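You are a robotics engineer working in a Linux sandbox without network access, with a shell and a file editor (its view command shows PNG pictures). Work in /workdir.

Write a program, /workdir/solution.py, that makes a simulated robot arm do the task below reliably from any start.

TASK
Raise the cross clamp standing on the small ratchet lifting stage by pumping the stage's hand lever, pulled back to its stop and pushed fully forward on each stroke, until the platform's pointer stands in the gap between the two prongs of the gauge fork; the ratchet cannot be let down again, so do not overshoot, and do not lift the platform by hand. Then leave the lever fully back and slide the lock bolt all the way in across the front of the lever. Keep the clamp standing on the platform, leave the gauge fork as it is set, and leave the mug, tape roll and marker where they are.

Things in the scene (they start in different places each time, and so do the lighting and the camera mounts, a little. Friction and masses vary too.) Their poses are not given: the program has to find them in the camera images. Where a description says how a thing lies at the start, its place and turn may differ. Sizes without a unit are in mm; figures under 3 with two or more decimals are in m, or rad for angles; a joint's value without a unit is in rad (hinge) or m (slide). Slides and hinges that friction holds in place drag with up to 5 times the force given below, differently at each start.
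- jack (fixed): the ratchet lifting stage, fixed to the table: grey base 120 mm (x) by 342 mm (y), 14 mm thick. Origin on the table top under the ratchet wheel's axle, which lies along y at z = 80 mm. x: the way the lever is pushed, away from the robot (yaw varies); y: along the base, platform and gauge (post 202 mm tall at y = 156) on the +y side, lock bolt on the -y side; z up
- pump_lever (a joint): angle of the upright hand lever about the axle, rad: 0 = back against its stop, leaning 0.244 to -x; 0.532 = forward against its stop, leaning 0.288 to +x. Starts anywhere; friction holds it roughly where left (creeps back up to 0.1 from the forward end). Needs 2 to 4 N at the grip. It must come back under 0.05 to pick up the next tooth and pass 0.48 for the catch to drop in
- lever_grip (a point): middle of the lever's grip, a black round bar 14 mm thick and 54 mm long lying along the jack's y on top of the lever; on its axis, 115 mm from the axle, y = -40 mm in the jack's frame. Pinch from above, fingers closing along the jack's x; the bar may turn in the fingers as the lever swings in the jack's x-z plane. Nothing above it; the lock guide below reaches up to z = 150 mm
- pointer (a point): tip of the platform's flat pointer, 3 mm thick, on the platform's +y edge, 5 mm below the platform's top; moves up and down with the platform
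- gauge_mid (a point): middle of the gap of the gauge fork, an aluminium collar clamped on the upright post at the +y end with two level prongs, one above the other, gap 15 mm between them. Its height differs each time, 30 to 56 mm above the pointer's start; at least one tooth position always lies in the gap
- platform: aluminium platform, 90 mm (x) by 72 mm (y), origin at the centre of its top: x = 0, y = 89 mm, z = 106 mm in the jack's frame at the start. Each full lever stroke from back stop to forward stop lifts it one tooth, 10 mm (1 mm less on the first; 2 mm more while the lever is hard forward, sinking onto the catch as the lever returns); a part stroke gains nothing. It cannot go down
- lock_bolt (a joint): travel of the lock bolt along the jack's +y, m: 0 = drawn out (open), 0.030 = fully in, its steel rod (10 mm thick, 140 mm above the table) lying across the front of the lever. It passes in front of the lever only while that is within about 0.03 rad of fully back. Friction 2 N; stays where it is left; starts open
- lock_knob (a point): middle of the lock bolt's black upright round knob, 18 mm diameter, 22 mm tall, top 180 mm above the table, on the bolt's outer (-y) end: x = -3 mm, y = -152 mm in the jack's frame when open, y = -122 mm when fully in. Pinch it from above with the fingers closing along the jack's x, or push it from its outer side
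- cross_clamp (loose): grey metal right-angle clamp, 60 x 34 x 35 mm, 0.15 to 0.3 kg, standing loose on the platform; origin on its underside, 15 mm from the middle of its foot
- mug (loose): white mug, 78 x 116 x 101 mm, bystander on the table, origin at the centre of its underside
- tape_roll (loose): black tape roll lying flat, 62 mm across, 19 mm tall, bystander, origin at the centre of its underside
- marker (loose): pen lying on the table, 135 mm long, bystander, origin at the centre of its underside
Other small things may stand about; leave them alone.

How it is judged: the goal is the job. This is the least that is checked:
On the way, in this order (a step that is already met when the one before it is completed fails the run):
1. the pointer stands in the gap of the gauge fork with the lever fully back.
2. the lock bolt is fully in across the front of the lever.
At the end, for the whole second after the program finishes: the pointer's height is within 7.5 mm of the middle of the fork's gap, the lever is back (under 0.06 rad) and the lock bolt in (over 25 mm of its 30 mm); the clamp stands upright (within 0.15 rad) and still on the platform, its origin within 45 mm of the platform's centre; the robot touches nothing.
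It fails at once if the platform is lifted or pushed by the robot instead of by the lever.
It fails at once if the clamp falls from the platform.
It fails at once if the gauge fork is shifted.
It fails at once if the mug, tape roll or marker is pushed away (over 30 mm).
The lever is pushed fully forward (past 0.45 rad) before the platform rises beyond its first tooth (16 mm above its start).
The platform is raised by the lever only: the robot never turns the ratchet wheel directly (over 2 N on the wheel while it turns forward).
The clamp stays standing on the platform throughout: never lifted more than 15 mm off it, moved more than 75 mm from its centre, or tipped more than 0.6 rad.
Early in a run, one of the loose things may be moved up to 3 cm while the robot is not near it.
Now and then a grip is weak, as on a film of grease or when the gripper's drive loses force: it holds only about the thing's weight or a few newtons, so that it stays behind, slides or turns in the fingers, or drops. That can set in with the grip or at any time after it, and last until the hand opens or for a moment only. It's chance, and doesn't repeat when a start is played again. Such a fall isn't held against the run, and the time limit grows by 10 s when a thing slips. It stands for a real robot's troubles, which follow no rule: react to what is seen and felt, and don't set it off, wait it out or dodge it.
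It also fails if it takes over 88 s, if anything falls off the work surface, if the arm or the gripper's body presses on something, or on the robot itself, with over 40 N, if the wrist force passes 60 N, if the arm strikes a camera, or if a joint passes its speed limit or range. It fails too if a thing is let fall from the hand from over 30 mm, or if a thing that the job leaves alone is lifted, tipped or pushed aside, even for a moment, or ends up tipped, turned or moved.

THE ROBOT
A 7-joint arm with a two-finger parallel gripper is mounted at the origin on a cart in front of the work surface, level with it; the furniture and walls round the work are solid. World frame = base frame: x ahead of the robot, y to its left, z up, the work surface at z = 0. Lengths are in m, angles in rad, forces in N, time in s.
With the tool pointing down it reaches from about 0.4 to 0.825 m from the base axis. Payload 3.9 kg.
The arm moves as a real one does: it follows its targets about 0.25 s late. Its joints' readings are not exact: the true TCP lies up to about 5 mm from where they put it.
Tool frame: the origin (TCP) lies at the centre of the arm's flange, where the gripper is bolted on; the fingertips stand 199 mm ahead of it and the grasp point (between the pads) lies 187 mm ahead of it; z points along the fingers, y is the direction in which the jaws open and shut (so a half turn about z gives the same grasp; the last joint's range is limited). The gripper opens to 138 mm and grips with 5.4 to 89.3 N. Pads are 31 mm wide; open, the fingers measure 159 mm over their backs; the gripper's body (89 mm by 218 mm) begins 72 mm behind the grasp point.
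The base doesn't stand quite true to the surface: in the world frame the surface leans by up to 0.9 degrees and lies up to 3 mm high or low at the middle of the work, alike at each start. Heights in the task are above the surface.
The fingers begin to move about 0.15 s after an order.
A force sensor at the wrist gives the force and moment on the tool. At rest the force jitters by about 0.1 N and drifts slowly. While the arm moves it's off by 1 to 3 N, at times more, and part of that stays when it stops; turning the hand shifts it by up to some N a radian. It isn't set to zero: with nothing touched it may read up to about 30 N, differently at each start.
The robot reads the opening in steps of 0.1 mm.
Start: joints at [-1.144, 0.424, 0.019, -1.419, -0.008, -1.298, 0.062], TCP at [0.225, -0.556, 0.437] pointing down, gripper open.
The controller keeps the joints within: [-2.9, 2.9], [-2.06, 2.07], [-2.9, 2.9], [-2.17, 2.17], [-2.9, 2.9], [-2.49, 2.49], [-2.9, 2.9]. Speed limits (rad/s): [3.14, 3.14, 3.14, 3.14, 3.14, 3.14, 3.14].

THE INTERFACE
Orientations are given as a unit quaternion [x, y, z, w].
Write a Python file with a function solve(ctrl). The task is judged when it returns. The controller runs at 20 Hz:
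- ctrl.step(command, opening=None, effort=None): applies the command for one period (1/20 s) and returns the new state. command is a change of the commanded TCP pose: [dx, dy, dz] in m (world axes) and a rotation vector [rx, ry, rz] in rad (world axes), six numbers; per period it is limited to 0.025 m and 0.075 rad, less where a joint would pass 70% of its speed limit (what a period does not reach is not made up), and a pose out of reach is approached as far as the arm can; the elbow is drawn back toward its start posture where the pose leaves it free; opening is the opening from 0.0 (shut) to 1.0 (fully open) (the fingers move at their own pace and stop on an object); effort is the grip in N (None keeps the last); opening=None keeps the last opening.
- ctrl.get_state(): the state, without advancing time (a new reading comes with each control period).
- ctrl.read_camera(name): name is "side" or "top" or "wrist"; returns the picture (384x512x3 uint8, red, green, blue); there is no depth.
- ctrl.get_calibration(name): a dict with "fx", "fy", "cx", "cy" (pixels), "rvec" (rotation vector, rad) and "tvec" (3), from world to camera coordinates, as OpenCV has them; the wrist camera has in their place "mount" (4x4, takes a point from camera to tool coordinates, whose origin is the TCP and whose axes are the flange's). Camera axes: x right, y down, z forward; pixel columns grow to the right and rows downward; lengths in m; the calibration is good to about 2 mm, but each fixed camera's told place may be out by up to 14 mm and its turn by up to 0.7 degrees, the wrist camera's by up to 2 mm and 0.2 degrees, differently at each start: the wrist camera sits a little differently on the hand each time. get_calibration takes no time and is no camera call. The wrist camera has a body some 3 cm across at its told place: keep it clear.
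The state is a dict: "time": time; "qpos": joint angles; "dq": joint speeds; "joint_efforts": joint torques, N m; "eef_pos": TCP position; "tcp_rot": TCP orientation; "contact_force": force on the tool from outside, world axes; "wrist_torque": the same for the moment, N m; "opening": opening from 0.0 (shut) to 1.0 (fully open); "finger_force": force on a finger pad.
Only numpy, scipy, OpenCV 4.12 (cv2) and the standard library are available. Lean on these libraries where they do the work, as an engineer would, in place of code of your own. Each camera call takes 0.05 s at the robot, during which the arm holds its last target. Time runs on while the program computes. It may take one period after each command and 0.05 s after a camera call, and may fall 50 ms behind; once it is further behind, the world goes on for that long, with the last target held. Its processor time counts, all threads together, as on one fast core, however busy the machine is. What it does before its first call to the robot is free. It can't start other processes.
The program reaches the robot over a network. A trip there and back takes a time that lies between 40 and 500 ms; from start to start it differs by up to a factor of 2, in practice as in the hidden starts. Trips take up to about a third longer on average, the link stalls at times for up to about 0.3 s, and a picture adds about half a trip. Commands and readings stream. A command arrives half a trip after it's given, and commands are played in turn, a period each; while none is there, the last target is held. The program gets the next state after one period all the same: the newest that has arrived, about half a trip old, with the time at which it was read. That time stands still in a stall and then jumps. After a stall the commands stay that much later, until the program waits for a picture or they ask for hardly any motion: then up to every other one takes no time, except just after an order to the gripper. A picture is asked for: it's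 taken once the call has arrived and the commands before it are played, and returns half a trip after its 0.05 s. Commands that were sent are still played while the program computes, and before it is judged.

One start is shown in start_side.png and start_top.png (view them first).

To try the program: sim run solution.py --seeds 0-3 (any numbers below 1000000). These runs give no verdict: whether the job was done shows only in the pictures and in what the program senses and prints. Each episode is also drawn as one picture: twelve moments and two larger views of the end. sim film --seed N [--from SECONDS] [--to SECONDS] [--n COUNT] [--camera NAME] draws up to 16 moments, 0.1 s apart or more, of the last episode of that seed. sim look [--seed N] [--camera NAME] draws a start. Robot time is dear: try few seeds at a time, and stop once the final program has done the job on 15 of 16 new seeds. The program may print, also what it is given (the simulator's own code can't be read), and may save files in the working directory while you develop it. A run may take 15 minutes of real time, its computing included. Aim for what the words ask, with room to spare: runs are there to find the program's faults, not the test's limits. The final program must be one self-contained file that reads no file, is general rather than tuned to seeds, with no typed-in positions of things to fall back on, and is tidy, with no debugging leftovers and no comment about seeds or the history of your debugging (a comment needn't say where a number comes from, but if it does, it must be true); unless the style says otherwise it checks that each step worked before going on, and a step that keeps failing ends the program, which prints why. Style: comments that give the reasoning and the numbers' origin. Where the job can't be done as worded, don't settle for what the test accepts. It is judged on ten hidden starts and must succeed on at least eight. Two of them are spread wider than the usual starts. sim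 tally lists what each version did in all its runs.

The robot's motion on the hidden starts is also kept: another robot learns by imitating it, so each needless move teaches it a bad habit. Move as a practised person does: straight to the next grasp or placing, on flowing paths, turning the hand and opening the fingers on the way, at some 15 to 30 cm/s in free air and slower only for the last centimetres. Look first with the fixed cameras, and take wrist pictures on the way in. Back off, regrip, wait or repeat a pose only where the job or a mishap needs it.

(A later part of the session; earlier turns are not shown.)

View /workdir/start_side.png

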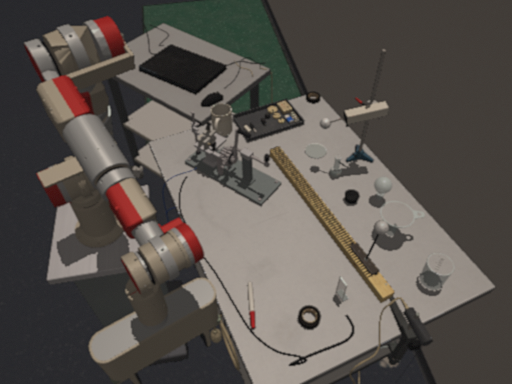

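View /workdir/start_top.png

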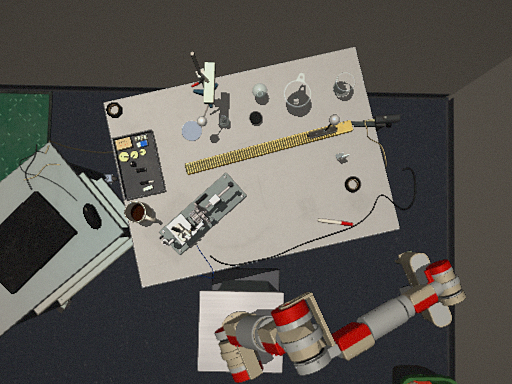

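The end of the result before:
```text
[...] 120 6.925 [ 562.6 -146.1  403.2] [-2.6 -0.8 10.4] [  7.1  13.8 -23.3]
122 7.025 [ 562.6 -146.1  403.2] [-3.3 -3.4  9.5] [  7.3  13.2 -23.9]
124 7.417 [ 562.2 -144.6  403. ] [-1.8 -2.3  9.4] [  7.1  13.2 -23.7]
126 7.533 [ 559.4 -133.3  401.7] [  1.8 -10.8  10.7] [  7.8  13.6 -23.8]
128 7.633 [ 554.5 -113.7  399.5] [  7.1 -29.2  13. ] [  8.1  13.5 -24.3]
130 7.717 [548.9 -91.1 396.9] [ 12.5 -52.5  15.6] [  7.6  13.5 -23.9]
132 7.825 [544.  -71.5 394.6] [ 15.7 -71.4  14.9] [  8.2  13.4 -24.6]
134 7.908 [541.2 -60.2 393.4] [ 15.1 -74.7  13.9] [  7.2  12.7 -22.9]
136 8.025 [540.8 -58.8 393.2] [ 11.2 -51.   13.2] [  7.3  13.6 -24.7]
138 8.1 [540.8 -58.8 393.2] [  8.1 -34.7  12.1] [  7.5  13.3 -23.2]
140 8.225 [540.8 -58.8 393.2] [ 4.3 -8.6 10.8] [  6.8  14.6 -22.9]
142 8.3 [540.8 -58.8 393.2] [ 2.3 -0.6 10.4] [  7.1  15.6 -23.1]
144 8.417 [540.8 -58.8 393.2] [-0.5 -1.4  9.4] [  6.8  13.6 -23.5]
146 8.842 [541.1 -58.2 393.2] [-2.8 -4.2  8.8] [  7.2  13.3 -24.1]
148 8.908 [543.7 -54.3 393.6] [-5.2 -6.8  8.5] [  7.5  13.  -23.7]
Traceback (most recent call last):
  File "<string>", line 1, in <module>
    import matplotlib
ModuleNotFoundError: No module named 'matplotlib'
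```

```bash
cd /workdir; cat > tri.py <<'E'
import numpy as np,pickle,cv2
from scipy.spatial.transform import Rotation as Ro
from scipy.optimize import least_squares
np.set_printoptions(precision=1,suppress=True,linewidth=200)
o=pickle.load(open('d/survey0.pkl','rb'));c=o['cal']
def T(s):
    M=np.eye(4);M[:3,:3]=Ro.from_quat(s['tcp_rot']).as_matrix();M[:3,3]=s['eef_pos'];return M@c['mount']
obs={6:dict(s1=(623,226),s2=(655,450),s3=(1518,205),s4=(1408,433),post=(585,735),th=(603,487),ptr=(670,511),pl=(712,558),pu=(710,603),g1=(1350,543),g2=(1480,541),g3=(1442,605),g4=(1329,607),rod=(1250,557),p1=(716,365),p2=(961,361),gend=(1446,738),b2=(620,467),b4=(1428,448),foot=(647,347),col=(607,585)),
7:dict(s1=(308,270),s3=(1156,262),s4=(1104,483),g1=(921,566),g2=(1034,566),g3=(1024,629),g4=(915,631),knob=(1272,665),th=(194,500),post=(107,722),rod=(837,580),p1=(320,391),pu=(315,622),gend=(971,754),b1=(270,237),b3=(1197,229),b4=(1130,499),col=(195,592)),
12:dict(s2=(584,227),s1=(832,221),post=(654,138),th=(777,184),p4=(554,314),p1=(839,307),p2=(840,530),p3=(569,535),pu=(638,292),rod=(698,824),b2=(556,192),b1=(862,187),foot=(708,230),col=(678,178)),
5:dict(s1=(574,278),post=(634,731),th=(587,514),p1=(614,351),pu=(746,552),b1=(533,277),p3=(997,378),col=(648,588))}
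known=dict(post=(None,156,202),p1=(45,125,106),p2=(45,53,106),p3=(-45,53,106),p4=(-45,125,106),knob=(-3,-152,180),b1=(60,None,14),b2=(-60,None,14),b3=(60,None,14),b4=(-60,None,14))
names=sorted({k for v in obs.values() for k in v});V=list(obs)
def res(x,show=False):
    J=Ro.from_rotvec(x[:3]/100);O=x[3:6];r=[];X=x[6+6*len(V):].reshape(-1,3)
    for i,v in enumerate(V):
        M=T(o['shots'][v][1]);d=x[6+6*i:12+6*i];r+=list(d[:3]/.5)+list(d[3:]/2)
        for k,uv in obs[v].items():
            p=(J.apply(X[names.index(k)])+O)-M[:3,3]*1000;p=Ro.from_rotvec(d[:3]/100).apply(M[:3,:3].T@p)+d[3:]
            e=np.array([c['fx']*p[0]/p[2]+c['cx'],c['fy']*p[1]/p[2]+c['cy']])-((np.array(uv)+.5)/3-.5);r+=list(e/.5)
            if show and np.abs(e).max()>.8:print(v,k,e)
    for k,t in known.items():
        for j in range(3):
            if t[j] is not None:r.append((X[names.index(k),j]-t[j])/.3)
    return np.array(r)
x0=np.r_[0,0,24,530,-22,0,np.zeros(6*len(V)),np.tile([0,0,100.],len(names))]
x=least_squares(res,x0).x;x=least_squares(res,x,loss='soft_l1').x;res(x,True);print(x[:6]);print(x[6:6+6*len(V)].reshape(-1,6))
for n,p in zip(names,x[6+6*len(V):].reshape(-1,3)):print(n,p)
E
python3 tri.py; python3 -c "
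import cv2,numpy as np,pickle
o=pickle.load(open('d/survey0.pkl','rb'))
f=lambda i,x,y:cv2.resize(o['shots'][i][0][y:y+100,x:x+100,::-1],None,fx=8,fy=8,interpolation=cv2.INTER_CUBIC)
cv2.imwrite('z.png',cv2.vconcat([cv2.hconcat([f(6,170,135),f(12,180,25)]),cv2.hconcat([f(9,95,150),f(10,160,120)])]))"
```

View /workdir/z.png

View /workdir/d/s13.png

View /workdir/d/s8.png

```text
6 post [-0.1 -2. ]
6 pu [-0.   0.8]
6 b2 [1.3 0.1]
7 th [-0.9 -0.2]
7 pu [-0.6 -0.9]
7 col [1.5 0.7]
[ -0.1  -0.4  26.8 522.9 -24.2  -5.1]
[[-0.1 -0.2 -0.4  2.4  0.6  0.9]
 [-0.4  0.2  0.5  3.4  0.8  0.6]
 [ 0.3  0.4 -1.   6.3 -2.9  0.3]
 [ 0.3 -0.1 -0.  -1.6  2.3  0.2]]
b1 [ 60.  171.8  14. ]
b2 [-60.  174.2  14. ]
b3 [  59.9 -169.9   14. ]
b4 [ -59.9 -170.7   14. ]
col [  0.9 157.  150.5]
foot [ -1.  157.6  15.3]
g1 [  4.  -59.  143.3]
g2 [  8.9 -91.  149.5]
g3 [-16.5 -91.7 149.1]
g4 [-17.1 -58.2 148.8]
gend [-16.3 -68.  199.1]
knob [  -3. -152.  180.]
p1 [ 44.9 124.4 106. ]
p2 [ 44.9  53.  106. ]
p3 [-44.9  53.2 105.9]
p4 [-44.9 124.8 106. ]
pl [1496.   -40.8 1783.8]
post [  0.3 156.6 202.6]
ptr [-107.1  160.8  -12.9]
pu [-12.3 128.2 147. ]
rod [ -3.5 -33.9 140.2]
s1 [ 48.3 160.1  16.2]
s2 [-49.8 159.7  16. ]
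s3 [  46.2 -158.4   12.4]
s4 [ -48.  -155.4   18.7]
th [ 26.  156.1 137.2]
```

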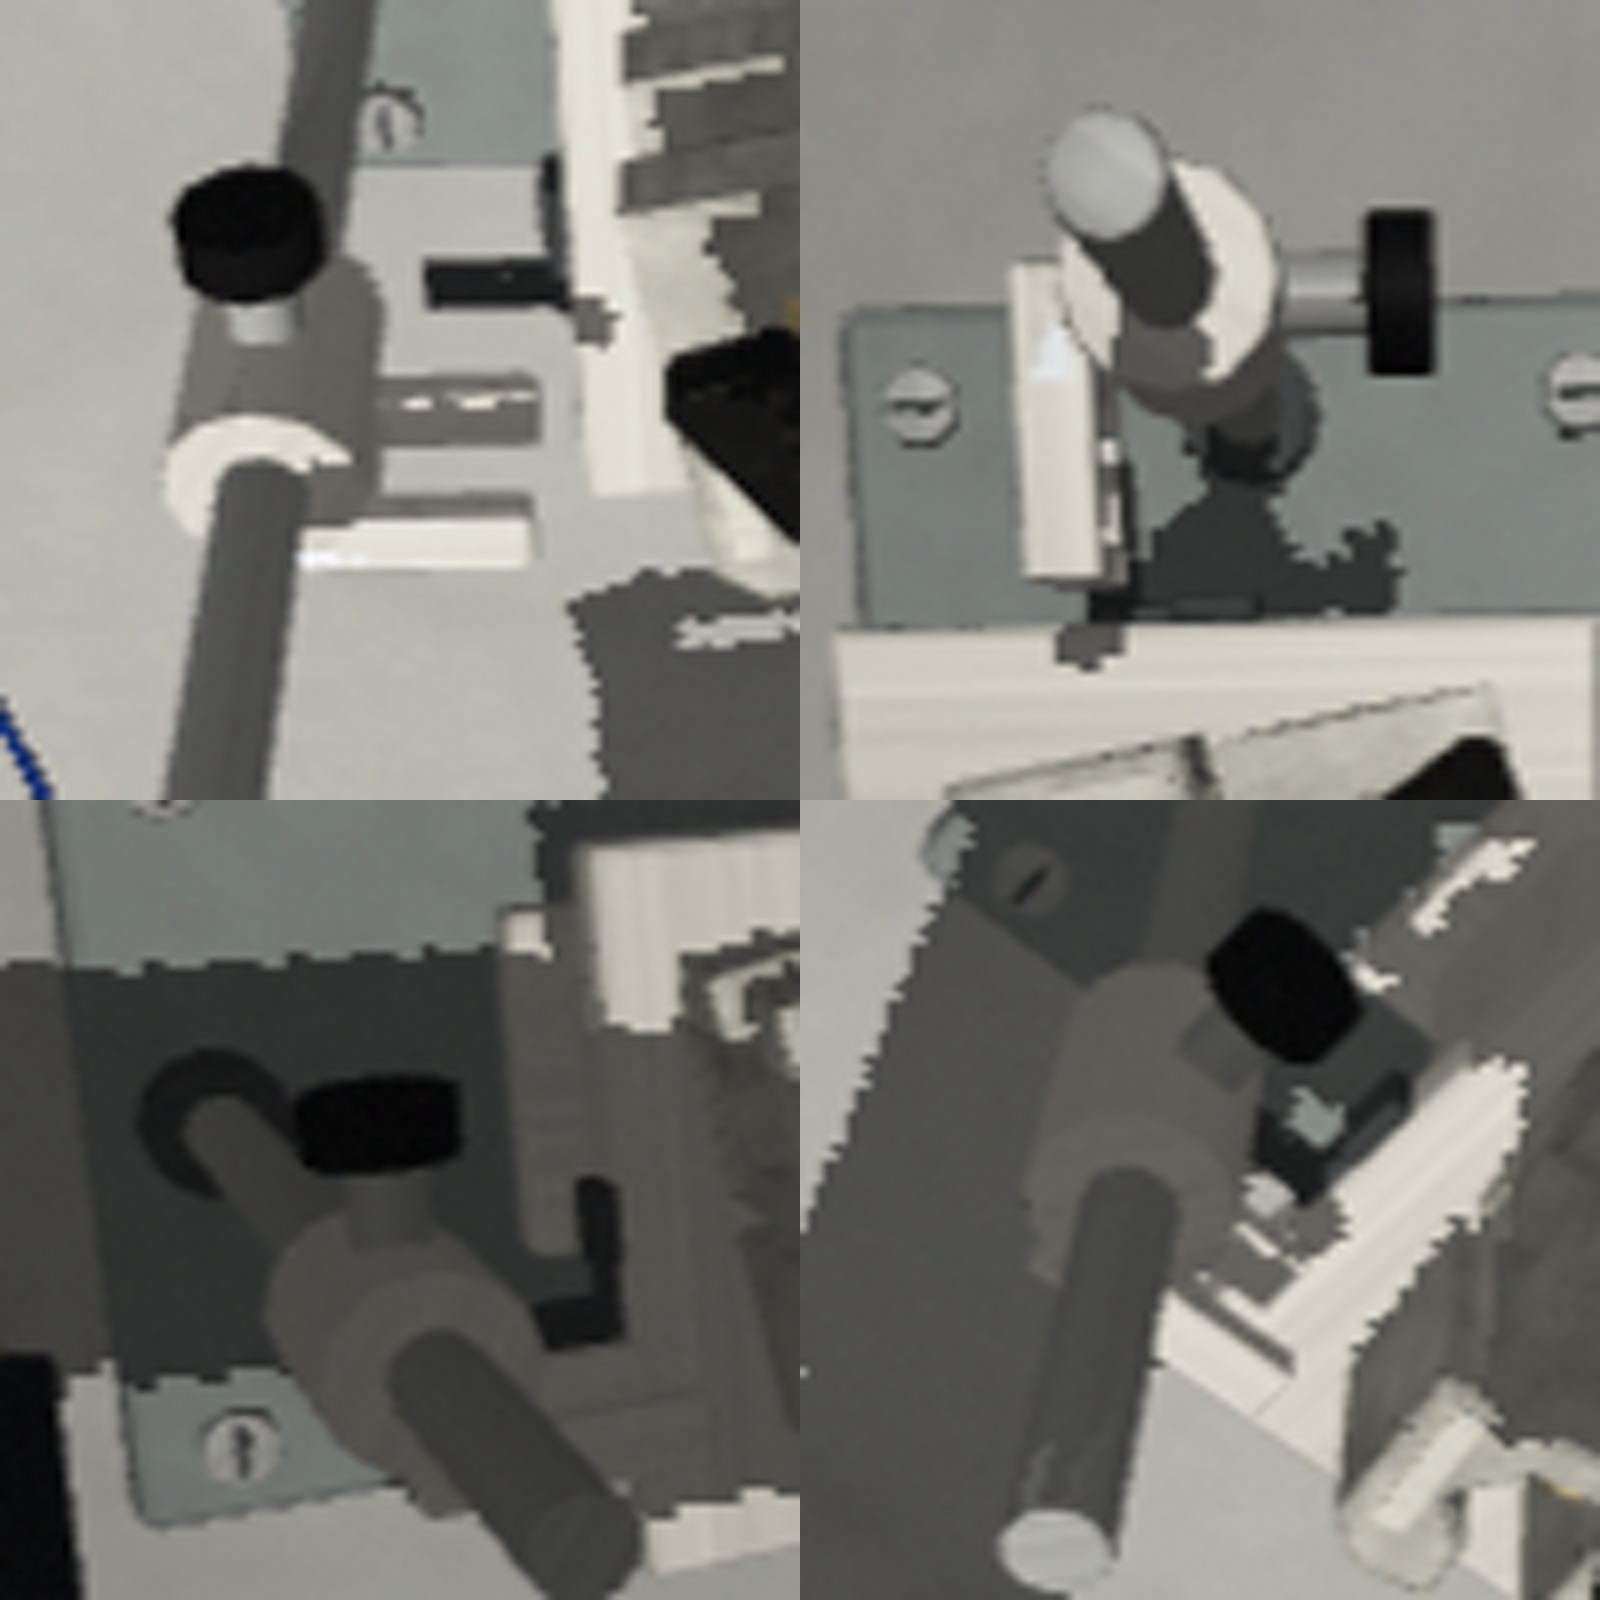

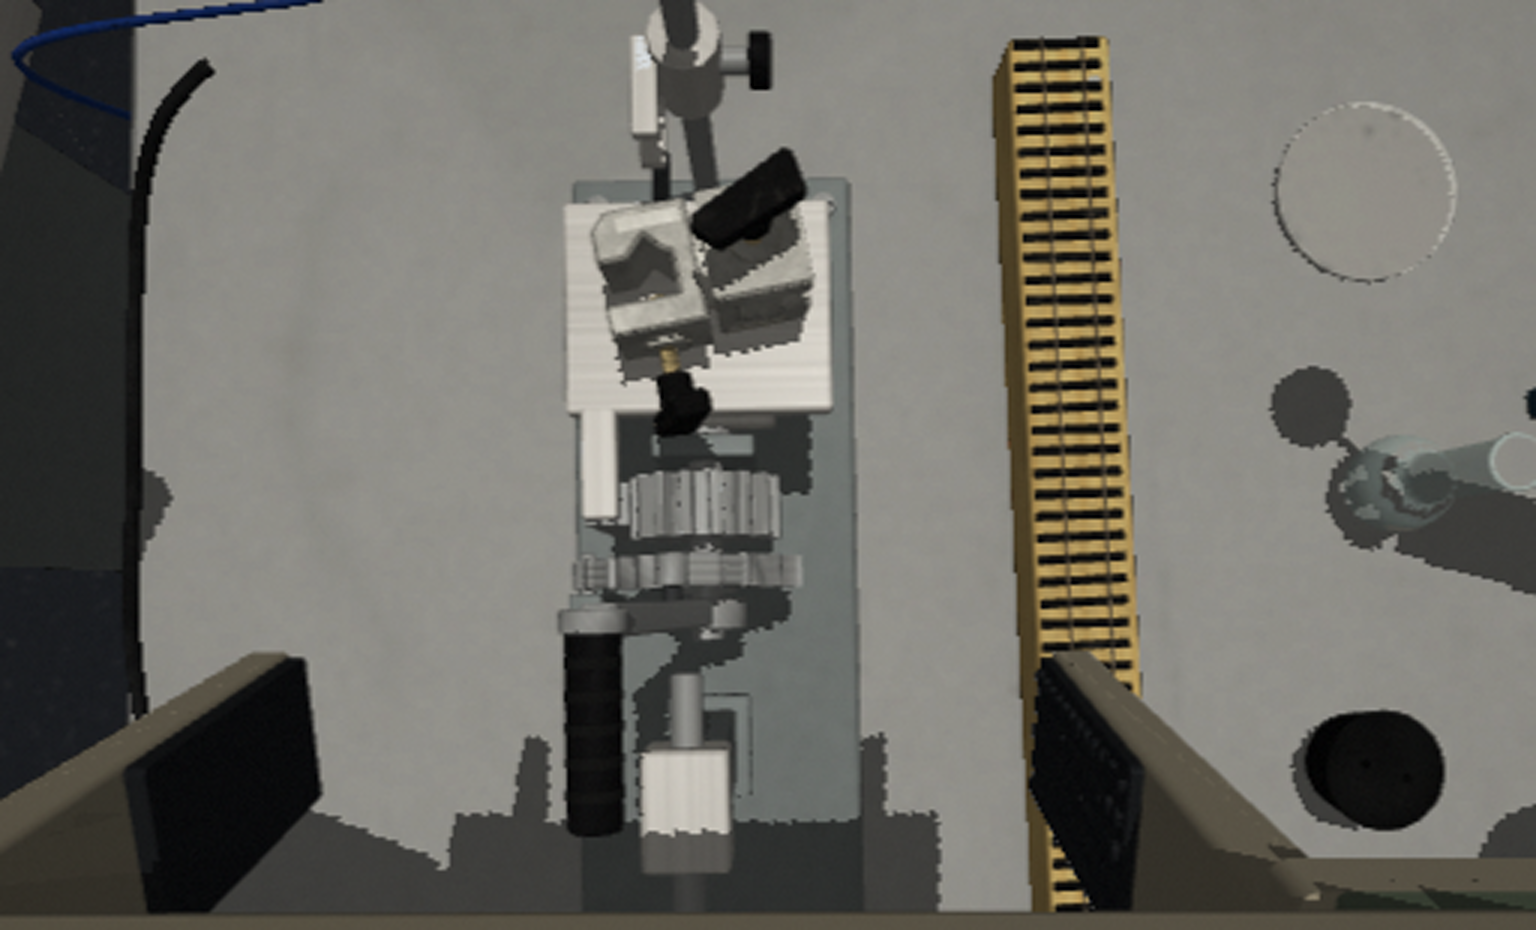

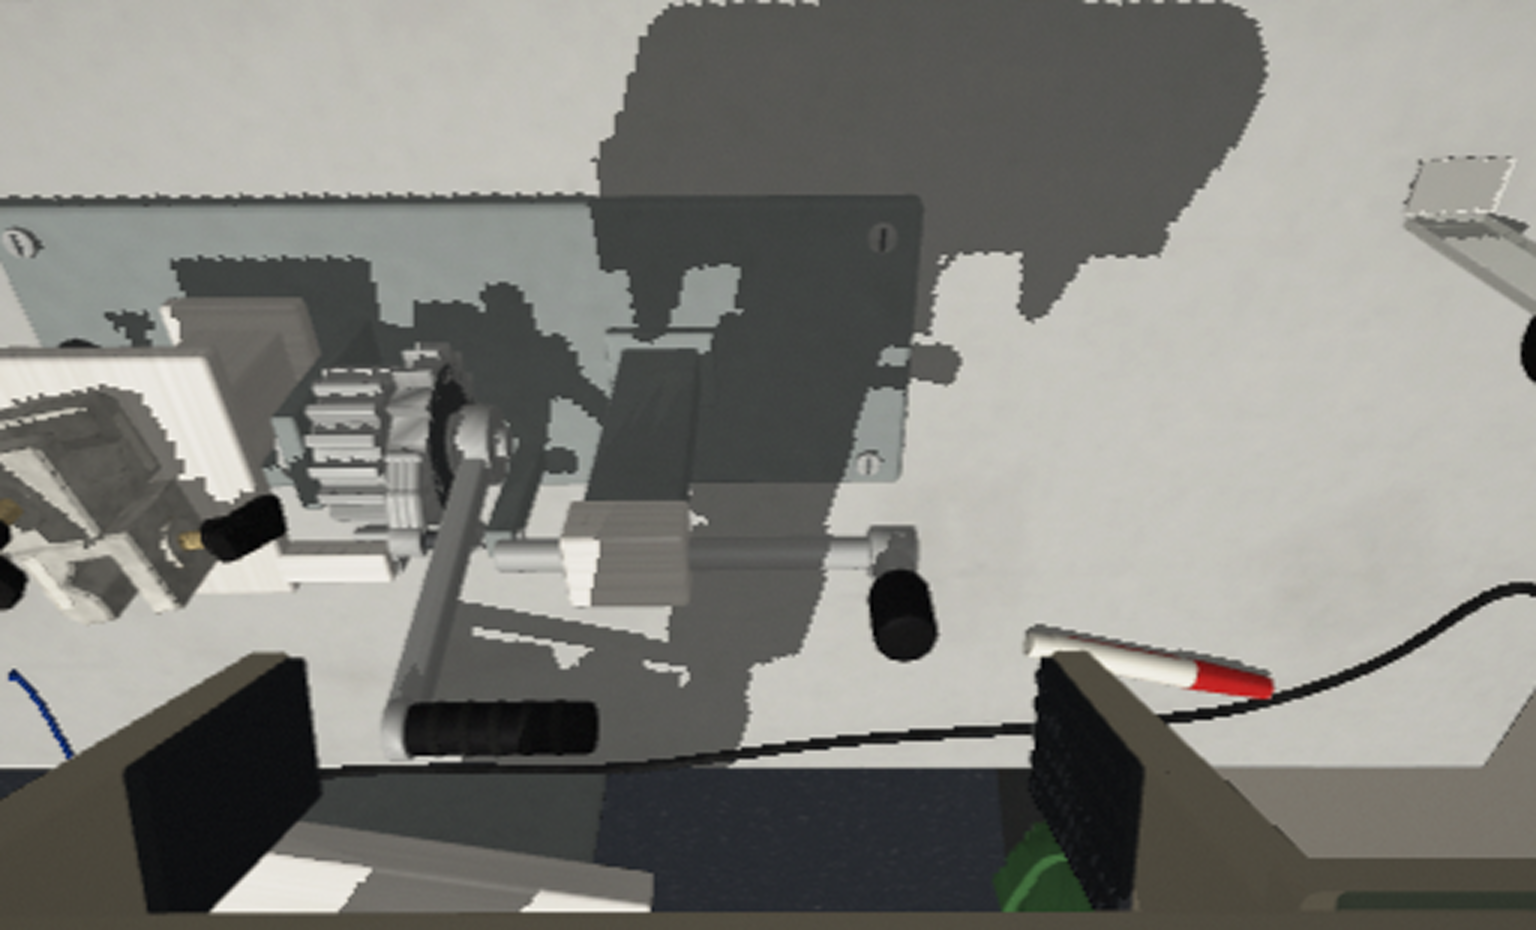

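```bash
cd /workdir; cat > kin.py <<'E'
import numpy as np,pickle,glob,cv2
from scipy.spatial.transform import Rotation as Ro
from scipy.optimize import least_squares
np.set_printoptions(precision=4,suppress=True,linewidth=200)
def fk(q,L):
    R=np.eye(3);p=np.array([0,0,L[0]]);out=[]
    r=lambda a,t:Ro.from_euler(a,t).as_matrix()
    R=r('z',q[0])@r('y',q[1])@r('z',q[2]);p=p+R[:,2]*L[1]
    R=R@r('y',-q[3])@r('z',q[4]);p=p+R[:,2]*L[2];w=p
    R=R@r('y',-q[5])@r('z',q[6]);p=p+R[:,2]*L[3]
    return p,R,w
if __name__=='__main__':
    o=pickle.load(open('d/survey0.pkl','rb'));S=[l[2] for l in o['log'][::5]]
    r=least_squares(lambda L:np.concatenate([fk(s['qpos'],L)[0]-s['eef_pos'] for s in S]),[.3,.4,.4,.1]);print(r.x,np.abs(r.fun).max())
    for s in S[::20]:print((Ro.from_matrix(fk(s['qpos'],r.x)[1]).inv()*Ro.from_quat(s['tcp_rot'])).as_rotvec())
    o=pickle.load(open(glob.glob('d/p0*')[0],'rb'))
    cv2.imwrite('z.png',cv2.resize(cv2.vconcat([o['top'][1][30:200,100:450,::-1],o['side'][1][30:350,162:512,::-1]]),None,fx=3,fy=3,interpolation=cv2.INTER_CUBIC))
E
python3 kin.py
```

View /workdir/z.png

View /workdir/pics/film_2_0.png

```text
[0.1124 0.6396 0.3604 0.1663] 0.0358334976061221
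[0.     0.     3.1416]
[-0.     -0.     -3.1416]
[-0.      0.      3.1416]
[ 0.     -0.      3.1416]
[ 0.     -0.      3.1416]
```

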